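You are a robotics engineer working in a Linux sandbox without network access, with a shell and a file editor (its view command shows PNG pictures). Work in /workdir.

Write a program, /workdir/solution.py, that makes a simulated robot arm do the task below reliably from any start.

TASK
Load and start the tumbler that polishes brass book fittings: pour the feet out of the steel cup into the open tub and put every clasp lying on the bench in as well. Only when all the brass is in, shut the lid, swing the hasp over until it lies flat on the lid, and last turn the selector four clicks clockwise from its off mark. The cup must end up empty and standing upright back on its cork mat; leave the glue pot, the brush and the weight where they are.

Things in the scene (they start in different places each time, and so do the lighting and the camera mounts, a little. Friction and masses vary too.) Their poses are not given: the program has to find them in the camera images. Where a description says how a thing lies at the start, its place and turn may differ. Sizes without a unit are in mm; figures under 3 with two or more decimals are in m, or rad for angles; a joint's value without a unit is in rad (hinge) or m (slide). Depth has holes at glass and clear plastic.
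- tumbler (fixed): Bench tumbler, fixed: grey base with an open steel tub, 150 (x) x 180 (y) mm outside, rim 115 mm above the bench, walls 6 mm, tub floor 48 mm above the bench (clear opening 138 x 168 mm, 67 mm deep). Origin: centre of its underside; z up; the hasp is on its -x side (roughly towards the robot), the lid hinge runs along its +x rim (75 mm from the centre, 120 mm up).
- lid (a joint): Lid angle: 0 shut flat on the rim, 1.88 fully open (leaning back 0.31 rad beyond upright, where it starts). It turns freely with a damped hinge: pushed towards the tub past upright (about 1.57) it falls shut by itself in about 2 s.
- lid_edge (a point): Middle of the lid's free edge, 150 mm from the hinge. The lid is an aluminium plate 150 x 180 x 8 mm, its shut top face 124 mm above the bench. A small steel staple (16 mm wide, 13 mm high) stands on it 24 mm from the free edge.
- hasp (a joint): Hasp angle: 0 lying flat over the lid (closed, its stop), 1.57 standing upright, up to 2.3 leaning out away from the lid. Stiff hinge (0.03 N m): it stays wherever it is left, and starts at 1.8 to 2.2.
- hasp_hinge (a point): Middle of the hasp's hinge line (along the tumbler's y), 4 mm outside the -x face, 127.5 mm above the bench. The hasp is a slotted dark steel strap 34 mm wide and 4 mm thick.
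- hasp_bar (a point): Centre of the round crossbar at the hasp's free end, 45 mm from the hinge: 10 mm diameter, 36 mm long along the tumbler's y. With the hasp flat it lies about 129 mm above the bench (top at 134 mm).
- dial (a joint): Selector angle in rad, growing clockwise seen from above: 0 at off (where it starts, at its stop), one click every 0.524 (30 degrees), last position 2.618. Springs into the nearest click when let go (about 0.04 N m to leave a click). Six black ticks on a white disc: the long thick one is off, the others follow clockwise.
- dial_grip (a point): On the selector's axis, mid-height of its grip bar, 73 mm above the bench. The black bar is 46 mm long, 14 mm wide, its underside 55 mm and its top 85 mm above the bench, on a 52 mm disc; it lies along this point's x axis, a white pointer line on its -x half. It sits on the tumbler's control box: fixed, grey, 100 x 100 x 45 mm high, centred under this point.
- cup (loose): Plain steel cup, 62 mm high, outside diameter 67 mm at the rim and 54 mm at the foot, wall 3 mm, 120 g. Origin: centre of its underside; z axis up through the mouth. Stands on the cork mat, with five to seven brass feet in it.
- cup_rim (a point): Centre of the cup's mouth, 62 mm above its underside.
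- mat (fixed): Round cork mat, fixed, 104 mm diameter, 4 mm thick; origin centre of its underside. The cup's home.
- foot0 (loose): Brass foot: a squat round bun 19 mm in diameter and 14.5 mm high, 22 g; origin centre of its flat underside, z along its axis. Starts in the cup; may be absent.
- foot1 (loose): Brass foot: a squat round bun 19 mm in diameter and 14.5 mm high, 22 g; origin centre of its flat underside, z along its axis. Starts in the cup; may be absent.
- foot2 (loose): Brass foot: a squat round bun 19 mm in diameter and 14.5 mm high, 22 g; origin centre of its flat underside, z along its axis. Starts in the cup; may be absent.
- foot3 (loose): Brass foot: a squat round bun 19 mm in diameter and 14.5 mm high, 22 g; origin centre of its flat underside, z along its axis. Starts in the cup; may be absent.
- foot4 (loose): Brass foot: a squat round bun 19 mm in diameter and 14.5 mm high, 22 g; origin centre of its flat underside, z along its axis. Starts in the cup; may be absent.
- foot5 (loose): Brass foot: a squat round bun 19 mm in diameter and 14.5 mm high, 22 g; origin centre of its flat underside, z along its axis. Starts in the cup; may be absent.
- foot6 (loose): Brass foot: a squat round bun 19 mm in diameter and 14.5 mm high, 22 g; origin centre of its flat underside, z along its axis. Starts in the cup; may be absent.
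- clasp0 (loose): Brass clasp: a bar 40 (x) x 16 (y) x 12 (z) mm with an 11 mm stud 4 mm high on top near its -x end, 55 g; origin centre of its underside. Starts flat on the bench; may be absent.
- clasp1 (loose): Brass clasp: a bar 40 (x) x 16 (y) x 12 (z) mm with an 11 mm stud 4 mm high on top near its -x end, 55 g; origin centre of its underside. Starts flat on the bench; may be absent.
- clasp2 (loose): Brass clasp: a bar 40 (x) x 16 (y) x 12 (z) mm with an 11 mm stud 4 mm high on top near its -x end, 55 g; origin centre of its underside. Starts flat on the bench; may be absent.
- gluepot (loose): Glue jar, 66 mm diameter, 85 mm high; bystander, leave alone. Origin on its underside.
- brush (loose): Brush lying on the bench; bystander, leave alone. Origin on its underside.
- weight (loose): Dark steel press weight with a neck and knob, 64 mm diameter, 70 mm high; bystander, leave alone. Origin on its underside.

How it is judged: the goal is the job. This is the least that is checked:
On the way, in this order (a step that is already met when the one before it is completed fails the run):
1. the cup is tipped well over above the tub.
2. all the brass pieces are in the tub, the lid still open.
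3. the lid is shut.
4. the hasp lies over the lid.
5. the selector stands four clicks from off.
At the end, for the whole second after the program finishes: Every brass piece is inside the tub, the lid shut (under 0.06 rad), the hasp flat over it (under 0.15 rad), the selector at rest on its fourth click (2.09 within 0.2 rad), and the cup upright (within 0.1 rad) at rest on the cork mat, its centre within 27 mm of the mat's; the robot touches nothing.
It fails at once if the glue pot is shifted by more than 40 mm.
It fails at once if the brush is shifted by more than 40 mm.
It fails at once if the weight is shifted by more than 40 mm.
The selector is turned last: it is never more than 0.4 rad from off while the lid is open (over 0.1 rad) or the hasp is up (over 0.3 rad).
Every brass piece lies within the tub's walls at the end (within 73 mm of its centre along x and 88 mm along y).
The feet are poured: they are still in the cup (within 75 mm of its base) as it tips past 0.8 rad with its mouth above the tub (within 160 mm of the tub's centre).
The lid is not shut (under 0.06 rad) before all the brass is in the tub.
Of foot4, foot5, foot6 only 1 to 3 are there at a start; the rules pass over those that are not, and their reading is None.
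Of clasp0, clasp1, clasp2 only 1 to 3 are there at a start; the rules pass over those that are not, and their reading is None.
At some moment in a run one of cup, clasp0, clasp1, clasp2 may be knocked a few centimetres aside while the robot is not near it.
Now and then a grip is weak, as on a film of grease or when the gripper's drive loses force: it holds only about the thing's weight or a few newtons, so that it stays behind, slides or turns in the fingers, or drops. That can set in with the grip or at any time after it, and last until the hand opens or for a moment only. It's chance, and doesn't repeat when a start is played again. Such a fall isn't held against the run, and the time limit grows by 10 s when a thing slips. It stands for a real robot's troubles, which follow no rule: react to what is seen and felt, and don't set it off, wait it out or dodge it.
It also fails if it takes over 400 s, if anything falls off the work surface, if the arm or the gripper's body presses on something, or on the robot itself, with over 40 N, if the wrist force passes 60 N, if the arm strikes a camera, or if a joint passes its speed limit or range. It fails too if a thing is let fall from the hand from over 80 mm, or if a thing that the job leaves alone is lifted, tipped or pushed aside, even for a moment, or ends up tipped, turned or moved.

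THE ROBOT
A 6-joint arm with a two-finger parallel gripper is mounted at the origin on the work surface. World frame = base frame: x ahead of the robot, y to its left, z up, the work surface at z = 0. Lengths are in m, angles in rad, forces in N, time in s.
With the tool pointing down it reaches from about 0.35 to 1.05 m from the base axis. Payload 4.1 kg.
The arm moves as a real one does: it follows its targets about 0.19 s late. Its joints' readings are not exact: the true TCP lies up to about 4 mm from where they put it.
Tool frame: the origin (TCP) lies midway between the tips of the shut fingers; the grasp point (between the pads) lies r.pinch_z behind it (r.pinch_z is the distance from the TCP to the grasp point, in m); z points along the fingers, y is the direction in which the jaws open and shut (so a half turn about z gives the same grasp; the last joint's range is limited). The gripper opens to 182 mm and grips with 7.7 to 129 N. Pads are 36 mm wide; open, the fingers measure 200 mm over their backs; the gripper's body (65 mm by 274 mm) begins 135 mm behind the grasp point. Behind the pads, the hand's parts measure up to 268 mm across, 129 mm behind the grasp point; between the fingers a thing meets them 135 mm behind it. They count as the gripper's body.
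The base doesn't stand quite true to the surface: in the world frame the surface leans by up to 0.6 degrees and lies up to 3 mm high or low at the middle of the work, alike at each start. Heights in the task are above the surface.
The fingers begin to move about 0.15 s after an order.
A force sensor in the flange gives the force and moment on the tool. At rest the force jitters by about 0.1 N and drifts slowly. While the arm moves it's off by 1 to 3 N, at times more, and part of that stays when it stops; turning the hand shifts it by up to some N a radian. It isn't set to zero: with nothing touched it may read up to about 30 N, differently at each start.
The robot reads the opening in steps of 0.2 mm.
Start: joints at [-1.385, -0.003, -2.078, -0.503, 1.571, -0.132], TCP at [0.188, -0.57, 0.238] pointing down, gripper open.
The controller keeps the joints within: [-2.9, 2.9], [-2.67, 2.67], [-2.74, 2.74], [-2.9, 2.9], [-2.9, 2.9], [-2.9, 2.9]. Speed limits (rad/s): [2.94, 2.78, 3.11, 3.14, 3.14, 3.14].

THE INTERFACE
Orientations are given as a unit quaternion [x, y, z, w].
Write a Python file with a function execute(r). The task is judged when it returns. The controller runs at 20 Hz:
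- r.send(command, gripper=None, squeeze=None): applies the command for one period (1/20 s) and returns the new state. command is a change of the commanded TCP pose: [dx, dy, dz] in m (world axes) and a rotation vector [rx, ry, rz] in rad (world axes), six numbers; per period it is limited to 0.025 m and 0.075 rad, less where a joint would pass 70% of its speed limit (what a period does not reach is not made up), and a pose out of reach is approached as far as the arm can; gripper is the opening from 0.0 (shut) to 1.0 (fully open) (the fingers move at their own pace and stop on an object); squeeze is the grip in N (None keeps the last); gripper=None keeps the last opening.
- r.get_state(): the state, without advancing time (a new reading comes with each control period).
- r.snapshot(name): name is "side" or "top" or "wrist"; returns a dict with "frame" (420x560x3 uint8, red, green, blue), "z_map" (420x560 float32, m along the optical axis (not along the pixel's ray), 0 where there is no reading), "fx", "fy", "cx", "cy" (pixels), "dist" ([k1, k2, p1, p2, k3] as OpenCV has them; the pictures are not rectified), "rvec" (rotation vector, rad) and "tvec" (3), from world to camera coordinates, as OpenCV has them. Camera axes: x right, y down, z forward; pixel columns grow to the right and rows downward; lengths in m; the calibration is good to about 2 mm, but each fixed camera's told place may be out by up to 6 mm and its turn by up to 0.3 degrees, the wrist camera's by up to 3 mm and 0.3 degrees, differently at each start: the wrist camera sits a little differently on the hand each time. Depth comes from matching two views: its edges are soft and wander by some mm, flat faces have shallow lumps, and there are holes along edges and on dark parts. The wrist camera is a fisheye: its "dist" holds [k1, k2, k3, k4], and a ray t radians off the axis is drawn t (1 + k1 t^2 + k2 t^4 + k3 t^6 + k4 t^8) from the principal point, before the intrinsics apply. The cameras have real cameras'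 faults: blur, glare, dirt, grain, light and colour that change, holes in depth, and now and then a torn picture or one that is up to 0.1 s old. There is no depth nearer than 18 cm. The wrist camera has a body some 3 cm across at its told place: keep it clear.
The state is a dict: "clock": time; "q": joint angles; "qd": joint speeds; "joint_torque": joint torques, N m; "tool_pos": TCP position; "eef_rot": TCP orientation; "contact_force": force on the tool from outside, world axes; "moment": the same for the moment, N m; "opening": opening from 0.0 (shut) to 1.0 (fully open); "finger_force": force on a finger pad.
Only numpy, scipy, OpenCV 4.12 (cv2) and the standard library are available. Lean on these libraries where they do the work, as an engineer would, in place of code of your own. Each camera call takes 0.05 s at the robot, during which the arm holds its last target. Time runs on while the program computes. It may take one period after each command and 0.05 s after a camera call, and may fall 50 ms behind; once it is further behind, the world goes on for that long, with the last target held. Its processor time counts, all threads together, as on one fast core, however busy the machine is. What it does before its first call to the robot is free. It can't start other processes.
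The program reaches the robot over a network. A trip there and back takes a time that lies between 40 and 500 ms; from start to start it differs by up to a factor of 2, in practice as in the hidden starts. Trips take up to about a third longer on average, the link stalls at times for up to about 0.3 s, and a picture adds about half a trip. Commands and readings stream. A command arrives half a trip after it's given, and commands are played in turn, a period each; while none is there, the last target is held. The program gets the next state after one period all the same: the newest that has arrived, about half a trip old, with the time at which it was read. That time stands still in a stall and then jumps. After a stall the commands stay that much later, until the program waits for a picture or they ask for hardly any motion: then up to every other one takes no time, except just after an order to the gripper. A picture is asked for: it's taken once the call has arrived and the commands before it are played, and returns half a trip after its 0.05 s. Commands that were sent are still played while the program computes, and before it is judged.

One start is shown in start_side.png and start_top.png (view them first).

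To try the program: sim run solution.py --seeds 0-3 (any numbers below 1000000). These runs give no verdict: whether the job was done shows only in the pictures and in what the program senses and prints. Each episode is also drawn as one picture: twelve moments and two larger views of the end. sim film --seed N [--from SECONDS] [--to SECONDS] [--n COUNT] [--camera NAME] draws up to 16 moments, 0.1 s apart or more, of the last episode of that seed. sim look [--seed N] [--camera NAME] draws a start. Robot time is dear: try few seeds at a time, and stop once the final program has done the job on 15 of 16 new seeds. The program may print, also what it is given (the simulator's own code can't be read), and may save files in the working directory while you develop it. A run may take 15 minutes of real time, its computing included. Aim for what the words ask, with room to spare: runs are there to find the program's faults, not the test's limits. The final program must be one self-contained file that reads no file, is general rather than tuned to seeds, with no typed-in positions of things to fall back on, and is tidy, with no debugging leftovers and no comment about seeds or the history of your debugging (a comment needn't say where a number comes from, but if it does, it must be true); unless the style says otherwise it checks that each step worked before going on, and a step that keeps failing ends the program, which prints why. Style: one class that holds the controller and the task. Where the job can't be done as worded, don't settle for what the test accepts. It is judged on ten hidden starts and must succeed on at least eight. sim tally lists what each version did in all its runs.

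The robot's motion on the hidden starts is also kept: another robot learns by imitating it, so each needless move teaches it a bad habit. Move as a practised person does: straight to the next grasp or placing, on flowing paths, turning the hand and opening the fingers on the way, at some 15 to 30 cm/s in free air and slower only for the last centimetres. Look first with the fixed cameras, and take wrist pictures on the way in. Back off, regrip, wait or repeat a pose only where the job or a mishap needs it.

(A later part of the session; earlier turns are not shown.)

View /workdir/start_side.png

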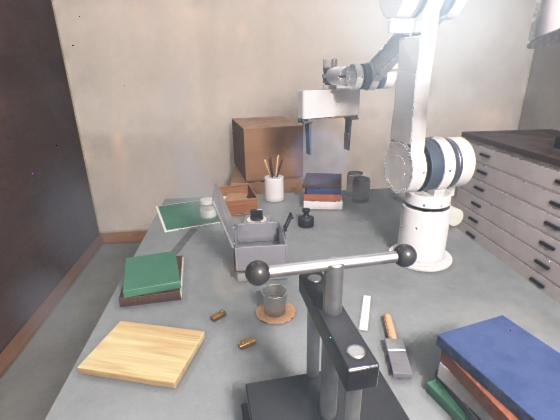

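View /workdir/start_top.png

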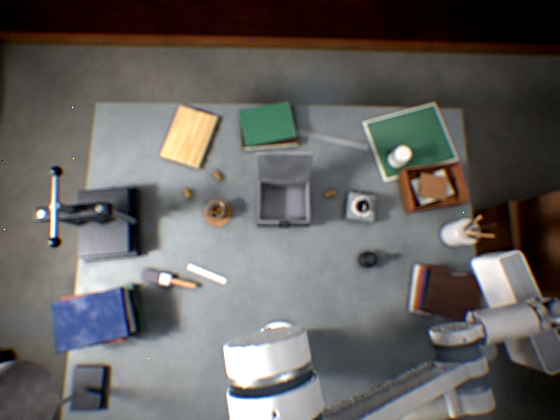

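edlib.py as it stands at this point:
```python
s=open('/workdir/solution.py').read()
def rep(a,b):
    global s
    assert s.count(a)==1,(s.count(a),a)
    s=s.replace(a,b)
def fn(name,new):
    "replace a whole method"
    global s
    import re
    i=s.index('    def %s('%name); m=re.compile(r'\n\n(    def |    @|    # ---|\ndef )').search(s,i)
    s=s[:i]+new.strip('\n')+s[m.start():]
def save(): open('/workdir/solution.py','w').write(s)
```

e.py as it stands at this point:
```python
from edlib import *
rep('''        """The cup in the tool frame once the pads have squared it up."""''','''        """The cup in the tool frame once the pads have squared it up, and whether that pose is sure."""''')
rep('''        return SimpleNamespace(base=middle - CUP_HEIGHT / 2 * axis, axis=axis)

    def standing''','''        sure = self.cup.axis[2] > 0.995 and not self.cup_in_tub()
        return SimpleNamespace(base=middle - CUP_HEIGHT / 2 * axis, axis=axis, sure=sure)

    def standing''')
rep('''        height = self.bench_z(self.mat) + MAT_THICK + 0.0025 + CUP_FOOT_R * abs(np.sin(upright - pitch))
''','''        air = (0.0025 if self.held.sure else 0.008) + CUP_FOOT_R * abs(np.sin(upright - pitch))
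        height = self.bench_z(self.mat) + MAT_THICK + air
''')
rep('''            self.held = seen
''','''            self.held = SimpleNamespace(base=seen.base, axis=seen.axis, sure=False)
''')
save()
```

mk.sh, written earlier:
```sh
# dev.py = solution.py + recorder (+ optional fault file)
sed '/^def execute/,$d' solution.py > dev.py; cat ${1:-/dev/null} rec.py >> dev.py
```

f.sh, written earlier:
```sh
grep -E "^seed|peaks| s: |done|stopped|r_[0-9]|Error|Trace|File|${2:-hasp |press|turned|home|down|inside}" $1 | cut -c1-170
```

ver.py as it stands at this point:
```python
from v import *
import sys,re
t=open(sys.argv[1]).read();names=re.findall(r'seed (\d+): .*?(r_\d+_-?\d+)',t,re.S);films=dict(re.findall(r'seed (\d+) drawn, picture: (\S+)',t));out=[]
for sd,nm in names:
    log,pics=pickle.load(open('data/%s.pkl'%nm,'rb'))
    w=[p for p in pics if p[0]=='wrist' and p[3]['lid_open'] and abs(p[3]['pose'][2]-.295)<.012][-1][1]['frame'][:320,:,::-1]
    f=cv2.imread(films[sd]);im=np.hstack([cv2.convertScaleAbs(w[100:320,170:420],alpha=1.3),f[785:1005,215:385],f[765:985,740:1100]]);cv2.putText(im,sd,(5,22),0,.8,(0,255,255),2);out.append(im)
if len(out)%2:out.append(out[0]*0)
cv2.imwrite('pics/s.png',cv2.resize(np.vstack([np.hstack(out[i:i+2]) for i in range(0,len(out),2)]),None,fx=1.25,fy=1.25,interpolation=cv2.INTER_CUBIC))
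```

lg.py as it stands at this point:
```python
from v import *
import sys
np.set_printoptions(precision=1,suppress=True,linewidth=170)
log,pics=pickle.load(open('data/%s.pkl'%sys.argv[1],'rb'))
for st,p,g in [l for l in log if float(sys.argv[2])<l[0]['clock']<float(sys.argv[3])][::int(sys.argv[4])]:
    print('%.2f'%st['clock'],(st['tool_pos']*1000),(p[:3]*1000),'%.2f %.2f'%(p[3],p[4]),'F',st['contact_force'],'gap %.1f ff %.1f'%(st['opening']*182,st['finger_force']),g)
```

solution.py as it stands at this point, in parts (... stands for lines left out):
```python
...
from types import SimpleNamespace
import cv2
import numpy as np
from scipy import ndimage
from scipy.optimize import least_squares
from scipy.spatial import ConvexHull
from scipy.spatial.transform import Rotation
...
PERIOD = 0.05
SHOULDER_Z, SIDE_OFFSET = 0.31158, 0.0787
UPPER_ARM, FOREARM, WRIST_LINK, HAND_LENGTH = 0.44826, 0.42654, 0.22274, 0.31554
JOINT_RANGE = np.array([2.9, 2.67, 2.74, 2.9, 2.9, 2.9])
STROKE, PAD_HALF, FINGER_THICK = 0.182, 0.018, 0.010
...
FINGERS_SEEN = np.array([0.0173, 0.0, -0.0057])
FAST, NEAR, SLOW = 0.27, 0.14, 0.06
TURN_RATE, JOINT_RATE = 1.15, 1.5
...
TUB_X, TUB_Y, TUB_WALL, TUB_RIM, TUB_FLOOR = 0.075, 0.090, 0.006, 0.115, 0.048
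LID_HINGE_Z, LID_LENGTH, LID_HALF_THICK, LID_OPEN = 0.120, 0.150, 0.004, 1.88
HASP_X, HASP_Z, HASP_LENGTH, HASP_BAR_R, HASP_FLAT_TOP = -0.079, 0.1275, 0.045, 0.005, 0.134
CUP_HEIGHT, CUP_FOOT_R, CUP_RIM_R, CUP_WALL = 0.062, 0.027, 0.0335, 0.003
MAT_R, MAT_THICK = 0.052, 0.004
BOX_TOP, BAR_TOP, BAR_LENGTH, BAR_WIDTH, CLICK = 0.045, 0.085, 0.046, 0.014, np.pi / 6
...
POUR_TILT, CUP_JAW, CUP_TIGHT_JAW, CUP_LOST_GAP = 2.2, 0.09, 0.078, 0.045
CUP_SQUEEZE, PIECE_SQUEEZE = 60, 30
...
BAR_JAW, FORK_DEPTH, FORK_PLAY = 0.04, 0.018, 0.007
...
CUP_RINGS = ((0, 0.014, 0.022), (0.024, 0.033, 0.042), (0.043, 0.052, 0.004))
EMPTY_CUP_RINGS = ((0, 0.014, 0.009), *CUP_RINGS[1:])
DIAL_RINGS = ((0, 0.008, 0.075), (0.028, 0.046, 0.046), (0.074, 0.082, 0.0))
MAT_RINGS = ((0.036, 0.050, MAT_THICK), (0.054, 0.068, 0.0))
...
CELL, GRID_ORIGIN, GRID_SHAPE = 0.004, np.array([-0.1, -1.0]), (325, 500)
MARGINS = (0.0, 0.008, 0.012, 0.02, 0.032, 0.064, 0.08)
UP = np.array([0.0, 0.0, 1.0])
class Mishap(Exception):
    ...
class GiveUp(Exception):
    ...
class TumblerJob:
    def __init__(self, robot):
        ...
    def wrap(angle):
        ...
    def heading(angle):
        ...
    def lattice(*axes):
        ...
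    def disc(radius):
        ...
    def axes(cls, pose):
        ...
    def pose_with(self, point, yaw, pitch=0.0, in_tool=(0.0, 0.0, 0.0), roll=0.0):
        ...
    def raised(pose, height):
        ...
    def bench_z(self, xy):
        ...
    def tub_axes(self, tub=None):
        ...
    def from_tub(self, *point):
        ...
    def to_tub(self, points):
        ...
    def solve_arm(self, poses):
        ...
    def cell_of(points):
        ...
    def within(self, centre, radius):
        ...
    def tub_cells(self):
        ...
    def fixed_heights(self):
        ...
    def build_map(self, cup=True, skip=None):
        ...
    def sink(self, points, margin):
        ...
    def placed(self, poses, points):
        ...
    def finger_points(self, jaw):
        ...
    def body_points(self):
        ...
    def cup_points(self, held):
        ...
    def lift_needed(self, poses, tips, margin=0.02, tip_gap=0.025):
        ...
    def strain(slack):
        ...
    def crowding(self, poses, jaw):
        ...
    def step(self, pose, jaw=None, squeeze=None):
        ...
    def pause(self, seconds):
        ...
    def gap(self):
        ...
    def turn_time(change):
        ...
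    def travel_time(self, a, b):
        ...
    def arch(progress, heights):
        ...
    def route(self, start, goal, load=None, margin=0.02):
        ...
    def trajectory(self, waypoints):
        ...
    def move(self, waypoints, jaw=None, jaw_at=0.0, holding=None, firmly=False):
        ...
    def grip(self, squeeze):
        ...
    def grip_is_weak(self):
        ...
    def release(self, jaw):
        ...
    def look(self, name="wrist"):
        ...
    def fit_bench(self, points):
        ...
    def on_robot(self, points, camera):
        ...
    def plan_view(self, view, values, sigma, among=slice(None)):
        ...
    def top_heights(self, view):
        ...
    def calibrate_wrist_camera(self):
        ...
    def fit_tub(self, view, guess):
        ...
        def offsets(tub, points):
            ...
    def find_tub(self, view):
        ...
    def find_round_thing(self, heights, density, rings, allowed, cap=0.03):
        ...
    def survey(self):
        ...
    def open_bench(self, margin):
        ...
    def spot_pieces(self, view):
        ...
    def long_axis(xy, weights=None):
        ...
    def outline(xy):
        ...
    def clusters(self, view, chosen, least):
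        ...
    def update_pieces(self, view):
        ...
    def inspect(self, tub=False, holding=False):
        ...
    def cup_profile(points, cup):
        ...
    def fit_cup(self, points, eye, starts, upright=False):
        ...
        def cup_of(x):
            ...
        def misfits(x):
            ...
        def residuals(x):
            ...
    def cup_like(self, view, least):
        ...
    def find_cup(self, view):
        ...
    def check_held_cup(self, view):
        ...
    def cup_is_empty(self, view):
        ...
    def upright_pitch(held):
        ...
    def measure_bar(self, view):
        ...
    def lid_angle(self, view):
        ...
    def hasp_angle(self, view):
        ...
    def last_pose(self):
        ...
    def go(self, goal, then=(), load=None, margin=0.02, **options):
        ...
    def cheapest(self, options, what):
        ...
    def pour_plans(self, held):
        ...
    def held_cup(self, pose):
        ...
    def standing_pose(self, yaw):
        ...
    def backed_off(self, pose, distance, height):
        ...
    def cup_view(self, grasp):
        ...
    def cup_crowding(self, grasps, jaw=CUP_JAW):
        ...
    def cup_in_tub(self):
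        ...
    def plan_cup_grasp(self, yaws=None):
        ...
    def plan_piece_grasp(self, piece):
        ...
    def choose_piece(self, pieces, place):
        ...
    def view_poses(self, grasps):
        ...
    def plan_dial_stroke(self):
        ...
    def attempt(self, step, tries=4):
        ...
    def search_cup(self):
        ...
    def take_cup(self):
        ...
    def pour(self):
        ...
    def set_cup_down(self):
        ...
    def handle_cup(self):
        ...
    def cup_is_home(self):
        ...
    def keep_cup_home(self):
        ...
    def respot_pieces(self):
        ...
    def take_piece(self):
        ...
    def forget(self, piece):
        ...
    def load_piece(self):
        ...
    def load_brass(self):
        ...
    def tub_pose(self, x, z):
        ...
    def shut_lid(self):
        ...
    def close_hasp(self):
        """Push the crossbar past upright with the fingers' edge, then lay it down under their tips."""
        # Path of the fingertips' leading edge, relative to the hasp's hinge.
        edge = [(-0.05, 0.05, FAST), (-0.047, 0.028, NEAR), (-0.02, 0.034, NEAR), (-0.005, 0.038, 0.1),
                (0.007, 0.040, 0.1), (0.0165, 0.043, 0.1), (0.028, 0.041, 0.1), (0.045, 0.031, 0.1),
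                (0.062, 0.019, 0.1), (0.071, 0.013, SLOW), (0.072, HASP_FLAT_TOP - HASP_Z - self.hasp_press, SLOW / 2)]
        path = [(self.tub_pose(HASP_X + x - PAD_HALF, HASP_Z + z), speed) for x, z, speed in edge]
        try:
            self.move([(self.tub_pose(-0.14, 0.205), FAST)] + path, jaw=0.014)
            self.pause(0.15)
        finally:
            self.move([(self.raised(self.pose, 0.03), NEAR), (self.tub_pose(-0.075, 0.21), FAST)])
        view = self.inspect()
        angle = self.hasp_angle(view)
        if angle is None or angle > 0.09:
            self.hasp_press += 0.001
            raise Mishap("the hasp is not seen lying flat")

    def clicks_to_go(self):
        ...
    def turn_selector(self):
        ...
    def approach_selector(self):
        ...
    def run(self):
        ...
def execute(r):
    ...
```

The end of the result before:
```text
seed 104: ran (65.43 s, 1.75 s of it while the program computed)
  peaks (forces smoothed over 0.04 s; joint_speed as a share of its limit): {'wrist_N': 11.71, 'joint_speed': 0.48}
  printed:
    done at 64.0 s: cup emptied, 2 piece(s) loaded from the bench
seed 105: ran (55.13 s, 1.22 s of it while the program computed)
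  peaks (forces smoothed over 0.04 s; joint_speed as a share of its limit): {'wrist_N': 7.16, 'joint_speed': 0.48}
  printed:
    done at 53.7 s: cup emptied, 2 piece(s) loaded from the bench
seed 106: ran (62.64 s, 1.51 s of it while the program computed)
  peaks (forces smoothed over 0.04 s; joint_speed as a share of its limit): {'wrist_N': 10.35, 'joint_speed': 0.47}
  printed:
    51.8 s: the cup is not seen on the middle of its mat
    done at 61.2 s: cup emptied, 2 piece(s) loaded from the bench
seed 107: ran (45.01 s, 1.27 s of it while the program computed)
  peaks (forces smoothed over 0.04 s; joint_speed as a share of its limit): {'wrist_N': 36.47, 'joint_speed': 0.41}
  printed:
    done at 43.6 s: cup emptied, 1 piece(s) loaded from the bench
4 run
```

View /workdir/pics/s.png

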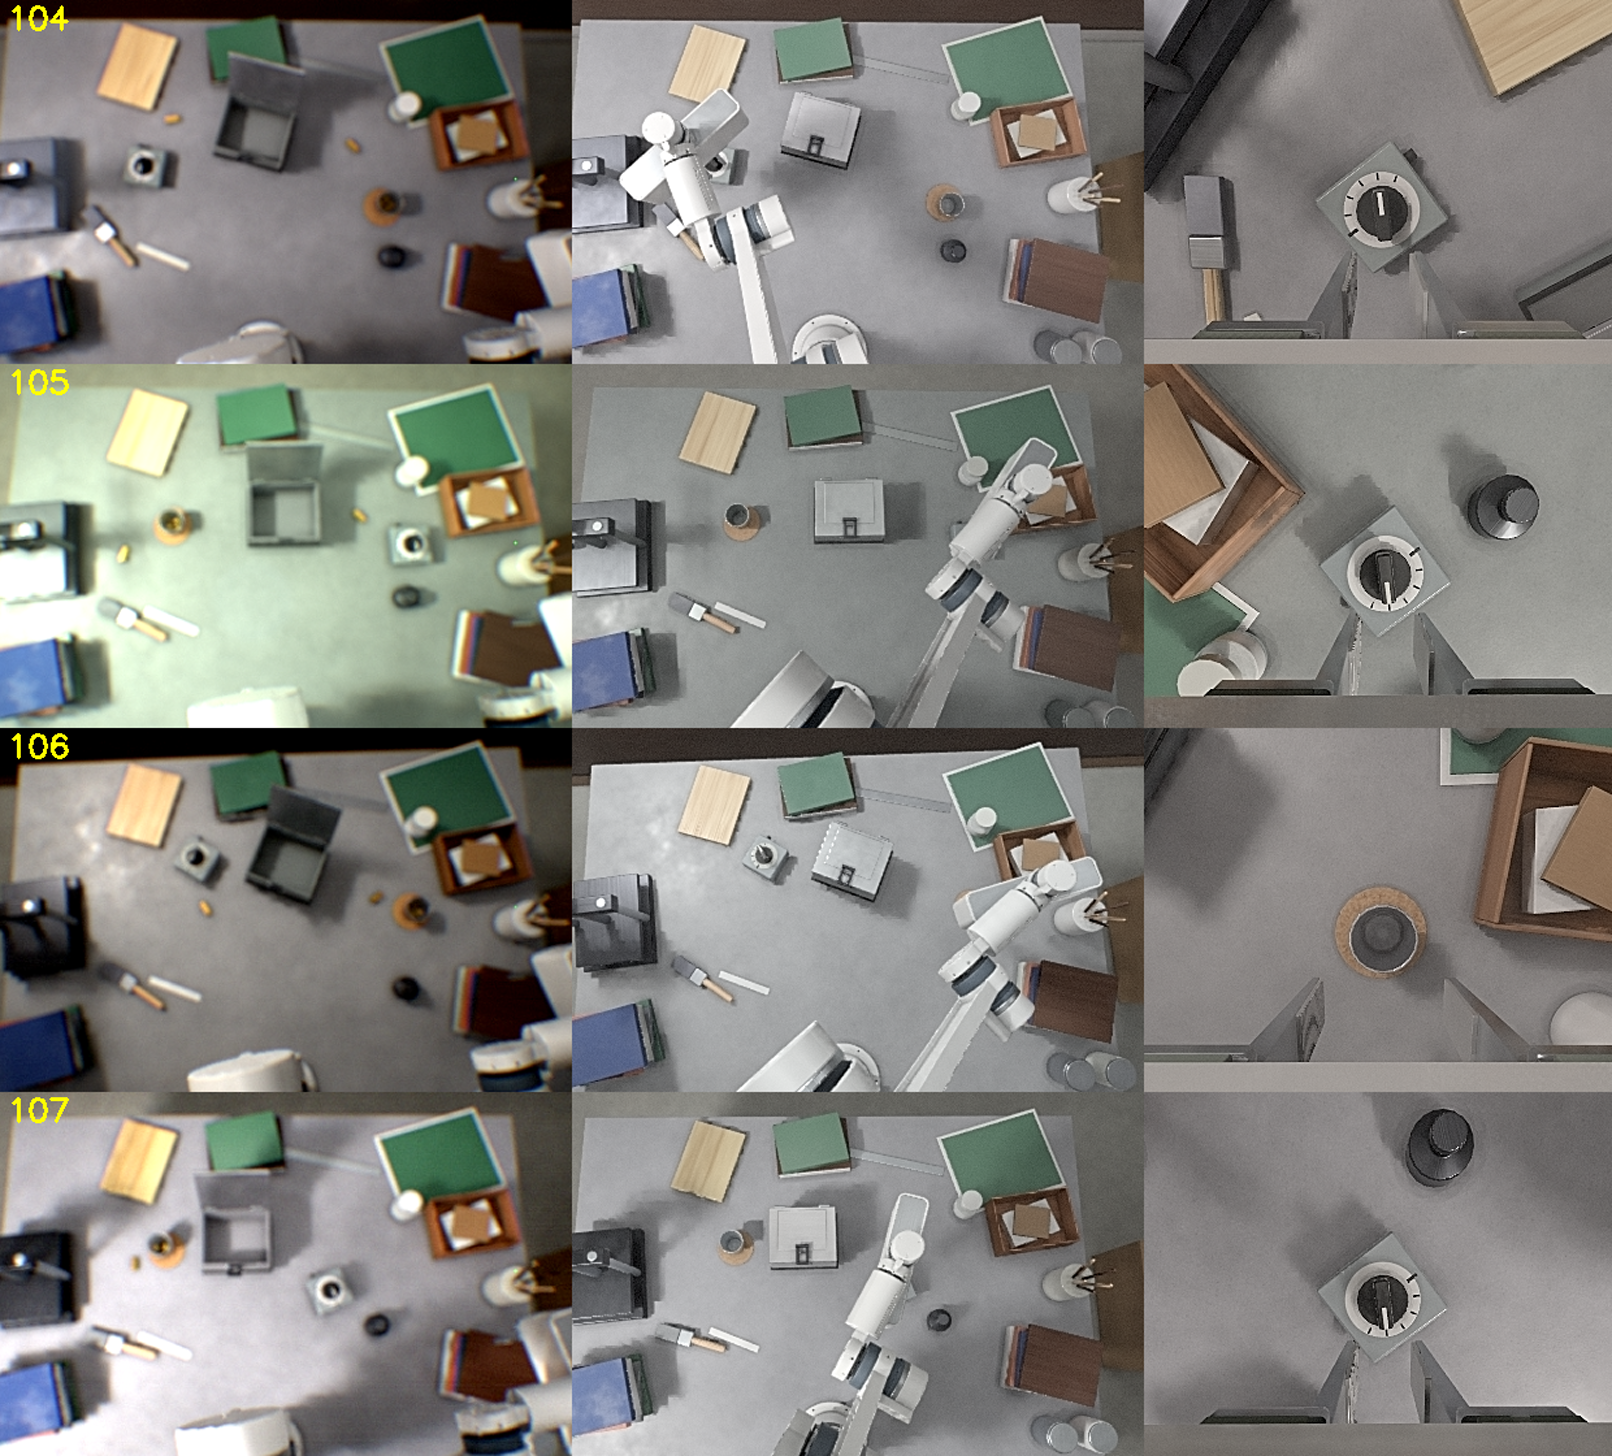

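```bash
cd /workdir && sh mk.sh && sim run dev.py --seeds 107 > o.txt 2>&1; sh f.sh o.txt; cat > pk.py <<'EOF'
import pickle,sys,re,numpy as np
np.set_printoptions(precision=1,suppress=True,linewidth=170)
for nm in re.findall(r'r_\d+_-?\d+',open(sys.argv[1]).read()):
    log,pics=pickle.load(open('data/%s.pkl'%nm,'rb'))
    F=np.array([l[0]['contact_force'] for l in log]);d=np.linalg.norm(F-np.median(F,0),axis=1)
    print(nm)
    for i in np.flatnonzero(d>9)[::2]:
        st,p,g=log[i];print('%.2f'%st['clock'],st['tool_pos']*1000,p[:3]*1000,'%.2f %.2f'%(p[3],p[4]),F[i]-np.median(F,0),'gap %.1f ff %.1f'%(st['opening']*182,st['finger_force']))
EOF
python3 pk.py o.txt
```

```text
seed 107: ran (46.53 s, 1.26 s of it while the program computed)
  peaks (forces smoothed over 0.04 s; joint_speed as a share of its limit): {'wrist_N': 17.83, 'joint_speed': 0.47}
    done at 45.1 s: cup emptied, 1 piece(s) loaded from the bench
    r_552_74
seed 107 drawn, picture: /workdir/pics/film_73_107.png
r_552_74
23.67 [501.3 366.2   9.9] [498.9 364.4   6.7] 1.59 0.00 [-0.2  1.2  9.2] gap 39.5 ff 30.0
23.77 [501.3 366.2   9.9] [498.9 364.4   6.7] 1.59 0.00 [-0.2  1.2  9.5] gap 39.5 ff 30.0
23.86 [501.3 366.2   9.9] [498.9 364.4   7.4] 1.59 0.00 [0.1 1.3 9.3] gap 39.5 ff 30.0
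23.97 [501.3 366.2   9.9] [498.9 364.4  11.8] 1.60 0.00 [0.2 1.4 9.3] gap 39.5 ff 30.0
24.07 [501.3 366.2   9.9] [499.  363.7  22.6] 1.60 0.00 [-0.2  1.3  9.4] gap 39.5 ff 30.0
24.15 [501.3 366.2   9.9] [499.4 360.7  40.5] 1.61 0.00 [-0.   1.4  9.2] gap 39.5 ff 30.0
```

```bash
cd /workdir && python3 lg.py r_552_74 21.5 24.5 1 | cut -c1-150; sed -i 's/d>9/d>6/' pk.py; python3 pk.py o.txt
```

```text
21.54 [502.1 304.1 103.6] [500.7 329.   93.5] 1.61 0.00 F [-3.2  6.4  3.7] gap 61.9 ff 0.0 None
21.59 [500.9 309.5  99.9] [500.7 329.   93.5] 1.61 0.00 F [-3.2  6.4  1.9] gap 61.9 ff 0.0 None
21.63 [500.1 313.   97.3] [500.7 329.   93.5] 1.61 0.00 F [-2.9  7.1  2.6] gap 61.9 ff 0.0 None
22.06 [501.  327.   94.6] [500.7 329.   93.5] 1.61 0.00 F [-3.5  5.3  1.6] gap 61.9 ff 0.0 0.3355206919240427
22.12 [500.8 327.6  94.5] [500.7 329.2  93.6] 1.61 0.00 F [-2.8  5.   2.2] gap 61.9 ff 0.0 None
22.18 [500.6 328.2  94.5] [500.6 330.   93.8] 1.61 0.00 F [-3.1  5.5  2.4] gap 61.9 ff 0.0 None
22.23 [500.5 328.4  94.4] [500.5 331.8  93.4] 1.61 0.00 F [-2.9  5.8  2.7] gap 61.9 ff 0.0 None
22.26 [500.5 328.5  94.3] [500.4 334.9  91.8] 1.61 0.00 F [-2.9  5.5  2.3] gap 61.9 ff 0.0 None
22.32 [500.5 328.7  94.3] [500.2 339.4  88.1] 1.61 0.00 F [-3.   5.6  2.3] gap 61.9 ff 0.0 None
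22.38 [500.6 329.   94.4] [499.9 344.9  82.1] 1.60 0.00 F [-2.8  5.4  2.6] gap 61.4 ff 0.0 None
22.43 [500.6 329.6  94.4] [499.6 350.7  74. ] 1.60 0.00 F [-2.7  5.3  3.2] gap 61.2 ff 0.0 None
22.48 [500.6 331.   94.1] [499.3 355.8  64.6] 1.60 0.00 F [-2.5  4.8  2.4] gap 61.2 ff 0.0 None
22.52 [501.  333.5  93.4] [499.1 359.8  55.1] 1.60 0.00 F [-1.9  5.4  2.4] gap 61.2 ff 0.0 None
22.57 [501.3 336.4  91.9] [499.  362.3  46.2] 1.60 0.00 F [-2.7  5.   4.3] gap 61.2 ff 0.0 None
22.62 [501.5 341.4  87.7] [498.9 363.8  38.3] 1.60 0.00 F [-3.4  5.9  3.5] gap 60.9 ff 0.0 None
22.67 [501.5 345.4  83.2] [498.9 364.3  31.4] 1.60 0.00 F [-2.2  6.9  4.2] gap 60.9 ff 0.0 None
22.73 [501.2 351.   74.8] [498.9 364.4  25.4] 1.59 0.00 F [-2.6  6.4  2.8] gap 60.9 ff 0.0 None
22.77 [500.4 355.   66.5] [498.9 364.4  20.2] 1.59 0.00 F [-1.5  6.3  1.7] gap 60.9 ff 0.0 None
22.82 [499.7 358.3  58.1] [498.9 364.4  16. ] 1.59 0.00 F [-2.5  5.5  1.7] gap 60.9 ff 0.0 None
22.88 [499.2 360.8  49.9] [498.9 364.4  12.6] 1.59 0.00 F [-2.8  6.7  2.4] gap 60.9 ff 0.0 None
22.93 [498.8 362.5  42. ] [498.9 364.4  10.2] 1.59 0.00 F [-2.5  6.8  1.8] gap 60.9 ff 0.0 None
22.96 [498.7 363.4  37.2] [498.9 364.4   8.5] 1.59 0.00 F [-3.3  6.9  1.6] gap 60.9 ff 0.0 None
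23.02 [498.8 364.4  29.7] [498.9 364.4   7.5] 1.59 0.00 F [-3.   6.7  2.7] gap 60.9 ff 0.0 None
23.07 [499.1 365.   23.4] [498.9 364.4   6.9] 1.59 0.00 F [-3.3  6.1  2.6] gap 60.9 ff 0.0 None
23.12 [499.5 365.2  19.2] [498.9 364.4   6.7] 1.59 0.00 F [-3.1  6.   1. ] gap 60.9 ff 0.0 None
23.17 [499.8 365.4  16.3] [498.9 364.4   6.7] 1.59 0.00 F [-2.2  5.5  1.6] gap 60.9 ff 0.0 0.0
23.22 [500.2 365.6  13.8] [498.9 364.4   6.7] 1.59 0.00 F [-1.8  6.4  1.7] gap 60.9 ff 0.0 None
23.27 [500.6 365.8  11.8] [498.9 364.4   6.7] 1.59 0.00 F [-3.   6.7  2.2] gap 60.9 ff 0.0 None
23.32 [500.9 366.   10.8] [498.9 364.4   6.7] 1.59 0.00 F [-3.6  6.6  3.6] gap 60.9 ff 0.0 None
23.35 [501.  366.   10.5] [498.9 364.4   6.7] 1.59 0.00 F [-2.9  6.2  3.5] gap 60.9 ff 0.0 None
23.43 [501.3 366.2  10.1] [498.9 364.4   6.7] 1.59 0.00 F [-2.9  6.3  2.5] gap 60.9 ff 0.0 None
23.47 [501.4 366.3  10. ] [498.9 364.4   6.7] 1.59 0.00 F [-2.6  6.   2.2] gap 60.7 ff 0.0 None
23.52 [501.6 366.4  10.1] [498.9 364.4   6.7] 1.59 0.00 F [-2.5  6.3  2.4] gap 52.7 ff 0.0 None
23.57 [501.6 366.4  10. ] [498.9 364.4   6.7] 1.59 0.00 F [-2.4  6.4  2.7] gap 41.9 ff 0.0 None
23.62 [501.4 366.3  10. ] [498.9 364.4   6.7] 1.59 0.00 F [-1.9  6.6  8.4] gap 39.5 ff 30.0 None
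23.67 [501.3 366.2   9.9] [498.9 364.4   6.7] 1.59 0.00 F [-1.5  6.6 11.2] gap 39.5 ff 30.0 None
23.71 [501.3 366.2   9.9] [498.9 364.4   6.7] 1.59 0.00 F [-1.1  6.8 11.6] gap 39.5 ff 30.0 None
23.77 [501.3 366.2   9.9] [498.9 364.4   6.7] 1.59 0.00 F [-1.5  6.6 11.5] gap 39.5 ff 30.0 None
23.82 [501.3 366.2   9.9] [498.9 364.4   6.8] 1.59 0.00 F [-1.3  6.7 11.4] gap 39.5 ff 30.0 None
23.86 [501.3 366.2   9.9] [498.9 364.4   7.4] 1.59 0.00 F [-1.3  6.7 11.3] gap 39.5 ff 30.0 None
23.93 [501.3 366.2   9.9] [498.9 364.4   9. ] 1.59 0.00 F [-1.7  6.9 11.5] gap 39.5 ff 30.0 None
23.97 [501.3 366.2   9.9] [498.9 364.4  11.8] 1.60 0.00 F [-1.1  6.7 11.2] gap 39.5 ff 30.0 None
24.02 [501.3 366.2   9.9] [498.9 364.2  16.3] 1.60 0.00 F [-1.2  6.7 11.3] gap 39.5 ff 30.0 None
24.07 [501.3 366.2   9.9] [499.  363.7  22.6] 1.60 0.00 F [-1.5  6.7 11.3] gap 39.5 ff 30.0 None
24.12 [501.3 366.2   9.9] [499.1 362.6  30.8] 1.60 0.00 F [-1.6  6.7 11.4] gap 39.5 ff 30.0 None
24.15 [501.3 366.2   9.9] [499.4 360.7  40.5] 1.61 0.00 F [-1.4  6.8 11.1] gap 39.5 ff 30.0 None
24.22 [501.1 366.1  10.1] [499.8 358.1  51.5] 1.62 0.00 F [-2.7  6.4  1.1] gap 39.5 ff 30.0 None
24.27 [499.8 365.4  11. ] [500.3 354.6  63.2] 1.63 0.00 F [-2.4  7.2  0.6] gap 39.5 ff 30.0 None
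24.30 [498.9 364.9  12.1] [501.  349.9  74.7] 1.65 0.00 F [-3.1  6.2 -0.6] gap 39.5 ff 30.0 None
24.36 [497.3 364.   17. ] [501.8 343.8  85.3] 1.68 0.00 F [-2.6  6.3 -0.8] gap 39.5 ff 30.0 None
24.42 [496.7 363.7  25.4] [503.  336.   94.3] 1.71 0.00 F [-1.6  7.3  0.3] gap 39.5 ff 30.0 None
24.46 [496.3 363.5  32.8] [504.3 326.5 101.7] 1.75 0.00 F [-2.5  5.3  1.1] gap 39.5 ff 30.0 None
r_552_74
2.06 [ 189.6 -564.4  239.1] [ 219.6 -495.2  234. ] -1.08 -0.05 [ 0.  -6.4  1.3] gap 182.1 ff 0.0
7.46 [555.7 299.   63.4] [537.9 282.1  38. ] 0.79 -1.05 [-0.4 -1.3 -6.1] gap 90.0 ff 0.0
8.34 [533.1 277.1  34.4] [532.9 277.2  33.4] 0.79 -1.05 [-1.9  3.2  6.6] gap 62.7 ff 58.6
8.45 [533.1 277.1  34.4] [532.9 277.2  33.5] 0.79 -1.05 [-1.9  3.2  7.2] gap 62.7 ff 58.6
8.55 [533.1 277.1  34.4] [532.9 277.2  35.7] 0.79 -1.05 [-2.   3.   6.8] gap 62.7 ff 58.6
8.65 [533.1 277.1  34.4] [532.9 277.1  42.7] 0.79 -1.05 [-2.   3.   6.8] gap 62.7 ff 58.6
8.93 [533.9 277.4  39.3] [537.3 256.   93.4] 0.87 -1.05 [ 0.7  1.1 -5.9] gap 62.7 ff 59.2
9.03 [533.2 275.1  50. ] [540.4 241.  115.2] 0.92 -1.05 [-1.3  0.8 -7.3] gap 62.7 ff 59.2
9.16 [536.8 268.4  71.2] [543.6 225.5 136.9] 0.98 -1.05 [-0.9  1.7 -6.9] gap 62.7 ff 59.2
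9.31 [540.6 251.2 101.7] [549.3 198.1 161.7] 1.09 -1.05 [-0.6  1.8 -6.6] gap 62.7 ff 59.2
23.62 [501.4 366.3  10. ] [498.9 364.4   6.7] 1.59 0.00 [-0.6  1.2  6.4] gap 39.5 ff 30.0
23.71 [501.3 366.2   9.9] [498.9 364.4   6.7] 1.59 0.00 [0.2 1.4 9.6] gap 39.5 ff 30.0
23.82 [501.3 366.2   9.9] [498.9 364.4   6.8] 1.59 0.00 [0.1 1.3 9.5] gap 39.5 ff 30.0
23.93 [501.3 366.2   9.9] [498.9 364.4   9. ] 1.59 0.00 [-0.4  1.6  9.6] gap 39.5 ff 30.0
24.02 [501.3 366.2   9.9] [498.9 364.2  16.3] 1.60 0.00 [0.1 1.4 9.3] gap 39.5 ff 30.0
24.12 [501.3 366.2   9.9] [499.1 362.6  30.8] 1.60 0.00 [-0.2  1.3  9.4] gap 39.5 ff 30.0
34.77 [418.6  70.8 161.4] [458.9  72.4 171.6] 0.02 0.00 [-6.5 -0.5  6.7] gap 13.9 ff 3.5
44.27 [ 412.8 -172.2   95. ] [ 425.  -147.4  139.8] -1.83 0.00 [-0.3 -5.9 -1.6] gap 40.0 ff 0.0
```

```bash
cd /workdir && python3 lg.py r_552_74 33.6 36.6 1 | cut -c1-150; python3 - <<'EOF'
import pickle,numpy as np
np.set_printoptions(precision=4,suppress=True)
log,pics=pickle.load(open('data/r_552_74.pkl','rb'))
print(pics[-3][3]['tub'])
EOF
sim film --seed 107 --from 34.2 --to 35.8 --n 12 --camera side
```

```text
33.77 [426.9  71.2 229.3] [426.7  71.8 228.5] 0.02 0.00 F [0.4 5.5 2.5] gap 13.9 ff 0.0 0.07692307692307693
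33.81 [426.9  71.2 229.3] [426.5  71.8 228.3] 0.02 0.00 F [0.8 5.4 2.2] gap 13.9 ff 0.0 None
33.86 [426.8  71.2 229.3] [425.8  71.7 227.4] 0.02 0.00 F [0.6 5.2 2.3] gap 13.9 ff 0.0 None
33.89 [426.8  71.2 229.3] [424.2  71.7 225. ] 0.02 0.00 F [0.4 5.3 2.3] gap 13.9 ff 0.0 None
33.96 [426.8  71.2 229.3] [421.4  71.7 220.4] 0.02 0.00 F [0.4 5.4 2.1] gap 13.9 ff 0.0 None
34.01 [426.8  71.2 229.2] [417.8  71.6 213.6] 0.02 0.00 F [0.4 5.3 2.5] gap 13.9 ff 0.0 None
34.06 [426.8  71.2 229.2] [413.9  71.5 204.8] 0.02 0.00 F [0.7 5.2 2.8] gap 13.9 ff 0.0 None
34.12 [426.5  71.2 228.7] [410.5  71.4 195.1] 0.02 0.00 F [1.2 4.9 3.6] gap 13.9 ff 0.0 None
34.16 [426.   71.2 227.8] [408.3  71.4 185.4] 0.02 0.00 F [1.4 4.9 3.3] gap 13.9 ff 0.0 None
34.22 [424.6  71.2 225.1] [407.7  71.4 177. ] 0.02 0.00 F [1.8 5.1 3.7] gap 13.9 ff 0.0 None
34.26 [422.8  71.1 221.7] [408.9  71.4 170.6] 0.02 0.00 F [1.6 5.6 4.1] gap 13.9 ff 0.0 None
34.32 [419.5  71.1 214.6] [411.8  71.5 166.4] 0.02 0.00 F [0.9 5.6 3.2] gap 13.9 ff 0.0 None
34.36 [416.9  71.  208.8] [416.1  71.5 164.3] 0.02 0.00 F [-0.3  4.5  2.7] gap 13.9 ff 0.0 None
34.41 [414.1  71.  201.3] [421.4  71.7 163.8] 0.02 0.00 F [0.5 5.4 3.4] gap 13.9 ff 0.0 None
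34.47 [411.7  70.9 191.9] [427.2  71.8 164.5] 0.02 0.00 F [0.7 5.3 1.9] gap 13.9 ff 0.0 None
34.51 [410.7  70.9 185.3] [433.1  71.9 165.7] 0.02 0.00 F [-0.9  5.1  2. ] gap 13.9 ff 0.0 None
34.56 [410.6  70.9 178.4] [438.7  72.  167. ] 0.02 0.00 F [-0.9  4.7  1. ] gap 13.9 ff 0.0 None
34.62 [412.4  70.9 172.4] [444.   72.1 168.3] 0.02 0.00 F [-1.8  4.9  1. ] gap 13.9 ff 0.0 None
34.67 [414.8  70.9 168.4] [449.1  72.2 169.5] 0.02 0.00 F [0.1 4.8 3.6] gap 13.9 ff 0.0 None
34.70 [415.7  70.9 165.4] [454.   72.3 170.6] 0.02 0.00 F [-0.7  5.4  2.6] gap 13.9 ff 0.0 None
34.77 [418.6  70.8 161.4] [458.9  72.4 171.6] 0.02 0.00 F [-7.8  4.9  8.7] gap 13.9 ff 3.5 None
34.81 [422.1  70.7 161. ] [463.7  72.5 172.4] 0.02 0.00 F [-1.2  4.3  1.6] gap 13.9 ff 0.7 None
34.87 [428.7  70.6 162.4] [468.6  72.6 173. ] 0.02 0.00 F [-2.1  5.7  4.4] gap 13.9 ff 0.9 None
34.92 [434.7  70.5 164. ] [473.4  72.7 173. ] 0.02 0.00 F [-1.9  5.2  3.3] gap 13.9 ff 0.8 None
34.97 [441.   70.4 166. ] [478.1  72.8 172.5] 0.02 0.00 F [-1.3  4.6  1.4] gap 13.9 ff 0.4 None
35.01 [446.4  70.3 167.8] [482.7  72.9 171.3] 0.02 0.00 F [-0.8  5.3  1.9] gap 13.9 ff 0.4 None
35.07 [453.8  70.1 170. ] [487.3  73.  169.5] 0.02 0.00 F [0.6 4.7 1.7] gap 13.9 ff 0.5 None
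35.12 [459.9  70.  171.5] [491.7  73.1 167.3] 0.02 0.00 F [-0.2  4.9  1.1] gap 13.9 ff 0.5 None
35.15 [463.7  69.9 172.2] [496.   73.2 164.9] 0.02 0.00 F [0.7 5.6 1.9] gap 13.9 ff 0.0 None
35.22 [471.2  69.8 173.1] [500.2  73.3 162.2] 0.02 0.00 F [0.8 5.  3.1] gap 13.9 ff 0.3 None
35.26 [475.6  69.7 173. ] [504.3  73.4 159.5] 0.02 0.00 F [-0.   4.1  3.1] gap 13.9 ff 0.0 None
35.29 [479.   69.7 172.6] [508.3  73.4 156.8] 0.02 0.00 F [-0.1  5.5  4. ] gap 13.9 ff 0.2 None
35.35 [484.6  69.6 171.2] [512.1  73.5 154.2] 0.02 0.00 F [-0.4  5.4  2.7] gap 13.9 ff 0.2 None
35.42 [490.5  69.6 168.6] [515.5  73.6 151.8] 0.02 0.00 F [-1.   5.5  2.5] gap 13.9 ff 0.2 None
35.47 [494.7  69.9 166.2] [518.5  73.7 149.6] 0.02 0.00 F [-0.9  5.2  3.4] gap 13.9 ff 0.2 None
35.52 [498.9  70.1 163.6] [521.1  73.7 147.7] 0.02 0.00 F [-0.8  5.4  3.9] gap 13.9 ff 0.2 None
35.57 [502.9  70.3 160.9] [523.   73.8 146. ] 0.02 0.00 F [0.1 4.5 3.9] gap 13.9 ff 0.2 None
35.62 [506.8  70.4 158.2] [524.4  73.8 144.4] 0.02 0.00 F [-0.8  3.9  3.1] gap 13.9 ff 0.2 None
35.67 [510.4  70.6 155.6] [525.4  73.8 142.9] 0.02 0.00 F [0.2 4.9 3.4] gap 13.9 ff 0.2 None
35.73 [514.4  71.  152.7] [525.9  73.8 141.4] 0.02 0.00 F [-0.1  4.7  2.9] gap 13.9 ff 0.2 None
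35.77 [516.9  71.4 150.9] [526.2  73.8 139.9] 0.02 0.00 F [-0.   4.8  2.6] gap 13.9 ff 0.2 None
35.82 [519.5  71.8 148.9] [526.4  73.8 138.7] 0.02 0.00 F [0.1 4.7 3.1] gap 13.9 ff 0.2 None
35.87 [521.6  72.2 147.1] [526.5  73.8 137.6] 0.02 0.00 F [-0.3  4.4  2.5] gap 13.9 ff 0.2 None
35.92 [523.3  72.6 145.5] [526.6  73.8 136.9] 0.02 0.00 F [-0.6  5.2  2.7] gap 13.9 ff 0.2 None
35.97 [524.5  72.8 144.1] [526.6  73.8 136.4] 0.02 0.00 F [0.3 5.9 3. ] gap 13.9 ff 0.2 None
36.01 [525.2  73.  142.9] [526.7  73.8 136.2] 0.02 0.00 F [-0.5  4.6  3.3] gap 13.9 ff 0.2 None
36.05 [525.8  73.1 141.9] [526.7  73.8 136.1] 0.02 0.00 F [-0.4  5.   3.3] gap 13.9 ff 0.2 None
36.11 [526.7  73.2 140.8] [526.7  73.8 136.1] 0.02 0.00 F [0.5 5.1 3.5] gap 13.9 ff 0.2 None
36.16 [527.3  73.3 140.1] [526.7  73.8 136.1] 0.02 0.00 F [0.  4.6 2.8] gap 13.9 ff 0.2 None
36.21 [527.8  73.3 139.6] [526.7  73.8 136.1] 0.02 0.00 F [0.4 4.  2.1] gap 13.9 ff 0.2 None
36.26 [528.1  73.3 139.1] [526.7  73.8 136.1] 0.02 0.00 F [0.2 3.6 3.1] gap 13.9 ff 0.2 None
36.29 [528.3  73.3 139. ] [526.7  73.8 136.2] 0.02 0.00 F [0.3 3.8 2.9] gap 13.9 ff 0.2 None
36.37 [528.5  73.3 138.8] [526.7  73.8 136.9] 0.02 0.00 F [0.1 4.1 2.6] gap 13.9 ff 0.2 None
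36.40 [528.6  73.4 138.7] [526.7  73.8 138.4] 0.02 0.00 F [-0.   4.4  2.8] gap 13.9 ff 0.2 None
36.47 [528.7  73.4 138.7] [526.7  73.8 141.2] 0.02 0.00 F [0.2 4.2 2.9] gap 13.9 ff 0.2 None
36.52 [528.7  73.3 138.7] [526.5  73.8 145.4] 0.02 0.00 F [0.2 4.1 2.9] gap 13.9 ff 0.2 None
36.57 [528.7  73.3 138.7] [525.9  73.8 151. ] 0.02 0.00 F [0.2 4.  2.8] gap 13.9 ff 0.2 None
36.58 [528.7  73.3 138.7] [524.1  73.8 157.9] 0.02 0.00 F [0.4 4.  2.8] gap 13.9 ff 0.2 None
36.58 [528.7  73.3 138.7] [520.7  73.7 165.6] 0.02 0.00 F [0.4 4.  2.8] gap 13.9 ff 0.2 None
36.58 [528.7  73.3 138.7] [515.5  73.6 173.8] 0.02 0.00 F [0.4 4.  2.8] gap 13.9 ff 0.2 None
36.58 [528.7  73.3 138.7] [508.5  73.4 182.5] 0.02 0.00 F [0.4 4.  2.8] gap 13.9 ff 0.2 None
[0.5517 0.0743 0.0044 0.0207]
picture: /workdir/pics/part_4_107.png
```

```bash
cd /workdir && cat > e.py <<'EOF'
from edlib import *
rep('''        # Path of the fingertips' leading edge, relative to the hasp's hinge.
        edge = [(-0.05, 0.05, FAST), (-0.047, 0.028, NEAR), (-0.02, 0.034, NEAR), (-0.005, 0.038, 0.1),
                (0.007, 0.040, 0.1), (0.0165, 0.043, 0.1), (0.028, 0.041, 0.1), (0.045, 0.031, 0.1),
                (0.062, 0.019, 0.1), (0.071, 0.013, SLOW), (0.072, HASP_FLAT_TOP - HASP_Z - self.hasp_press, SLOW / 2)]
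''','''        # Path of the fingertips' leading edge, relative to the hasp's hinge. It is already rising
        # where it meets the crossbar, so that friction cannot jam a hasp that leans far out.
        edge = [(-0.048, 0.075, FAST), (-0.062, 0.042, FAST), (-0.059, 0.021, NEAR), (-0.042, 0.021, 0.1),
                (-0.02, 0.034, 0.1), (-0.005, 0.038, 0.1), (0.007, 0.040, 0.1), (0.0165, 0.043, 0.1),
                (0.028, 0.041, 0.1), (0.045, 0.031, 0.1), (0.062, 0.019, 0.1), (0.071, 0.013, SLOW),
                (0.072, HASP_FLAT_TOP - HASP_Z - self.hasp_press, SLOW / 2)]
''')
rep("self.move([(self.tub_pose(-0.14, 0.205), FAST)] + path, jaw=0.014)","self.move(path, jaw=0.014)")
save()
EOF
python3 e.py; sh mk.sh && sim run dev.py --seeds 107,102 > o.txt 2>&1; sh f.sh o.txt; sed -i 's/d>6/d>7/' pk.py; python3 pk.py o.txt; python3 lg.py r_552_74 32.5 36.6 2 | cut -c1-150
```

```text
seed 107: ran (45.45 s, 1.39 s of it while the program computed)
  peaks (forces smoothed over 0.04 s; joint_speed as a share of its limit): {'wrist_N': 8.57, 'joint_speed': 0.42}
    done at 44.0 s: cup emptied, 1 piece(s) loaded from the bench
    r_552_75
seed 102: ran (48.08 s, 1.32 s of it while the program computed)
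  peaks (forces smoothed over 0.04 s; joint_speed as a share of its limit): {'wrist_N': 14.15, 'joint_speed': 0.46}
    done at 46.6 s: cup emptied, 1 piece(s) loaded from the bench
    r_598_-87
seed 102 drawn, picture: /workdir/pics/film_75_102.png
seed 107 drawn, picture: /workdir/pics/film_75_107.png
r_552_75
8.31 [533.4 277.6  35.3] [533.2 277.6  34.3] 0.79 -1.05 [-2.   3.2  6.5] gap 62.7 ff 58.5
8.41 [533.4 277.5  35.3] [533.2 277.6  34.3] 0.79 -1.05 [-2.3  3.   6.5] gap 62.7 ff 58.5
8.49 [533.4 277.5  35.3] [533.2 277.6  35.1] 0.79 -1.05 [-2.2  3.   6.5] gap 62.7 ff 58.5
8.61 [533.4 277.5  35.3] [533.2 277.6  39.4] 0.79 -1.05 [-2.2  2.9  6.4] gap 62.7 ff 58.5
9.03 [533.6 275.5  50.9] [540.8 240.3 115.3] 0.93 -1.05 [-1.4  0.8 -7.2] gap 62.7 ff 59.1
9.26 [539.7 257.7  91.6] [547.6 206.9 155.3] 1.05 -1.05 [-0.1  2.2 -7. ] gap 62.7 ff 59.1
23.90 [501.  365.5  10.9] [498.7 363.9   7.7] 1.58 0.00 [-0.8  1.3  8.9] gap 39.2 ff 30.0
23.99 [501.  365.5  10.9] [498.7 363.9   7.9] 1.58 0.00 [-0.7  1.2  8.7] gap 39.2 ff 30.0
24.10 [501.  365.5  10.9] [498.7 363.9  10. ] 1.58 0.00 [-0.7  1.1  8.6] gap 39.2 ff 30.0
24.20 [501.  365.5  10.9] [498.7 363.7  17.3] 1.58 0.00 [-0.6  1.2  8.9] gap 39.2 ff 30.0
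24.29 [501.  365.5  10.9] [498.9 362.   31.8] 1.57 0.00 [-0.9  1.2  8.7] gap 39.2 ff 30.0
42.22 [ 417.1 -180.7   71.2] [ 416.5 -180.2   69.8] -1.79 0.00 [-1.3 -7.4  0.5] gap 21.0 ff 1.3
r_598_-87
8.23 [464.2 292.   33.7] [463.9 292.2  32.5] 0.41 -1.05 [1.3 1.2 7.9] gap 61.9 ff 59.1
8.32 [464.2 292.1  33.7] [463.9 292.2  32.5] 0.41 -1.05 [1.  1.  7.5] gap 61.9 ff 59.1
8.42 [464.2 292.   33.7] [463.9 292.2  32.7] 0.41 -1.05 [1.  1.2 7.3] gap 61.9 ff 59.1
8.53 [464.2 292.   33.7] [463.9 292.2  34.8] 0.41 -1.05 [0.9 0.9 7.5] gap 61.9 ff 59.1
8.63 [464.2 292.   33.7] [463.9 292.   41.8] 0.41 -1.05 [1.  1.  7.7] gap 61.9 ff 59.1
8.71 [464.2 292.1  33.7] [465.1 289.1  53.1] 0.42 -1.05 [1.  1.3 7.3] gap 61.9 ff 59.1
26.86 [ 536.4 -215.1    6.2] [ 533.7 -213.4    4.2] 1.01 0.00 [ 1.4 -1.   9.1] gap 39.5 ff 30.0
26.92 [ 536.3 -215.1    6.2] [ 533.7 -213.4    8.5] 1.01 0.00 [ 1.3 -1.2  9.8] gap 39.5 ff 30.0
27.06 [ 536.3 -215.1    6.2] [ 533.7 -213.3   19.5] 1.01 0.00 [ 1.6 -0.8  9.5] gap 39.5 ff 30.0
27.18 [ 536.3 -215.1    6.2] [ 533.9 -213.1   37.8] 1.01 0.00 [ 1.5 -0.9  9.7] gap 39.5 ff 30.0
27.87 [ 530.4 -208.3  111.6] [ 562.4 -168.8  198.6] 0.89 0.00 [ -5.8 -14.1  -4.1] gap 39.5 ff 30.0
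32.53 [530.7  76.1 290.3] [454.   72.3 250.4] 0.02 0.00 F [1.6 4.8 4.5] gap 50.0 ff 0.0 None
32.62 [507.7  76.2 284.2] [437.7  72.  237.3] 0.02 0.00 F [0.2 4.7 4.5] gap 50.0 ff 0.0 None
32.73 [480.4  76.4 269.8] [429.1  71.8 230.4] 0.02 0.00 F [0.2 4.7 3.1] gap 50.0 ff 0.0 None
32.84 [457.5  76.5 253.8] [426.8  71.8 228.6] 0.02 0.00 F [0.5 3.9 1.4] gap 50.0 ff 0.0 None
32.93 [441.8  76.6 241.7] [426.7  71.8 228.5] 0.02 0.00 F [0.5 5.4 2. ] gap 50.0 ff 0.0 None
33.04 [430.8  76.4 233.1] [426.7  71.8 228.5] 0.02 0.00 F [-0.   5.2  1.8] gap 50.0 ff 0.0 None
33.15 [427.7  74.7 230.4] [426.7  71.8 228.5] 0.02 0.00 F [0.4 5.1 2. ] gap 50.0 ff 0.0 None
33.24 [427.5  73.2 230. ] [426.7  71.8 228.5] 0.02 0.00 F [0.2 5.1 2.8] gap 41.4 ff 0.0 None
33.34 [427.4  72.2 229.6] [426.7  71.8 228.5] 0.02 0.00 F [0.4 5.  3. ] gap 20.5 ff 0.0 None
33.81 [426.9  71.2 229.3] [426.5  71.8 228.3] 0.02 0.00 F [0.8 5.4 2.2] gap 13.9 ff 0.0 None
33.89 [426.8  71.2 229.3] [424.2  71.7 225. ] 0.02 0.00 F [0.4 5.3 2.3] gap 13.9 ff 0.0 None
34.01 [426.8  71.2 229.2] [417.8  71.6 213.6] 0.02 0.00 F [0.4 5.3 2.5] gap 13.9 ff 0.0 None
34.12 [426.5  71.2 228.7] [410.5  71.4 195.1] 0.02 0.00 F [1.2 4.9 3.6] gap 13.9 ff 0.0 None
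34.22 [424.6  71.2 225.1] [407.7  71.4 177. ] 0.02 0.00 F [1.8 5.1 3.7] gap 13.9 ff 0.0 None
34.32 [419.5  71.1 214.6] [411.8  71.5 166.4] 0.02 0.00 F [0.9 5.6 3.2] gap 13.9 ff 0.0 None
34.41 [414.1  71.  201.3] [421.4  71.7 163.8] 0.02 0.00 F [0.5 5.4 3.4] gap 13.9 ff 0.0 None
34.51 [410.7  70.9 185.3] [433.1  71.9 165.7] 0.02 0.00 F [-0.9  5.1  2. ] gap 13.9 ff 0.0 None
34.62 [412.4  70.9 172.4] [444.   72.1 168.3] 0.02 0.00 F [-1.8  4.9  1. ] gap 13.9 ff 0.0 None
34.70 [415.7  70.9 165.4] [454.   72.3 170.6] 0.02 0.00 F [-0.7  5.4  2.6] gap 13.9 ff 0.0 None
34.81 [422.1  70.7 161. ] [463.7  72.5 172.4] 0.02 0.00 F [-1.2  4.3  1.6] gap 13.9 ff 0.7 None
34.92 [434.7  70.5 164. ] [473.4  72.7 173. ] 0.02 0.00 F [-1.9  5.2  3.3] gap 13.9 ff 0.8 None
35.01 [446.4  70.3 167.8] [482.7  72.9 171.3] 0.02 0.00 F [-0.8  5.3  1.9] gap 13.9 ff 0.4 None
35.12 [459.9  70.  171.5] [491.7  73.1 167.3] 0.02 0.00 F [-0.2  4.9  1.1] gap 13.9 ff 0.5 None
35.22 [471.2  69.8 173.1] [500.2  73.3 162.2] 0.02 0.00 F [0.8 5.  3.1] gap 13.9 ff 0.3 None
35.29 [479.   69.7 172.6] [508.3  73.4 156.8] 0.02 0.00 F [-0.1  5.5  4. ] gap 13.9 ff 0.2 None
35.42 [490.5  69.6 168.6] [515.5  73.6 151.8] 0.02 0.00 F [-1.   5.5  2.5] gap 13.9 ff 0.2 None
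35.52 [498.9  70.1 163.6] [521.1  73.7 147.7] 0.02 0.00 F [-0.8  5.4  3.9] gap 13.9 ff 0.2 None
35.62 [506.8  70.4 158.2] [524.4  73.8 144.4] 0.02 0.00 F [-0.8  3.9  3.1] gap 13.9 ff 0.2 None
35.73 [514.4  71.  152.7] [525.9  73.8 141.4] 0.02 0.00 F [-0.1  4.7  2.9] gap 13.9 ff 0.2 None
35.82 [519.5  71.8 148.9] [526.4  73.8 138.7] 0.02 0.00 F [0.1 4.7 3.1] gap 13.9 ff 0.2 None
35.92 [523.3  72.6 145.5] [526.6  73.8 136.9] 0.02 0.00 F [-0.6  5.2  2.7] gap 13.9 ff 0.2 None
36.01 [525.2  73.  142.9] [526.7  73.8 136.2] 0.02 0.00 F [-0.5  4.6  3.3] gap 13.9 ff 0.2 None
36.11 [526.7  73.2 140.8] [526.7  73.8 136.1] 0.02 0.00 F [0.5 5.1 3.5] gap 13.9 ff 0.2 None
36.21 [527.8  73.3 139.6] [526.7  73.8 136.1] 0.02 0.00 F [0.4 4.  2.1] gap 13.9 ff 0.2 None
36.29 [528.3  73.3 139. ] [526.7  73.8 136.2] 0.02 0.00 F [0.3 3.8 2.9] gap 13.9 ff 0.2 None
36.40 [528.6  73.4 138.7] [526.7  73.8 138.4] 0.02 0.00 F [-0.   4.4  2.8] gap 13.9 ff 0.2 None
36.52 [528.7  73.3 138.7] [526.5  73.8 145.4] 0.02 0.00 F [0.2 4.1 2.9] gap 13.9 ff 0.2 None
36.58 [528.7  73.3 138.7] [524.1  73.8 157.9] 0.02 0.00 F [0.4 4.  2.8] gap 13.9 ff 0.2 None
36.58 [528.7  73.3 138.7] [515.5  73.6 173.8] 0.02 0.00 F [0.4 4.  2.8] gap 13.9 ff 0.2 None
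```

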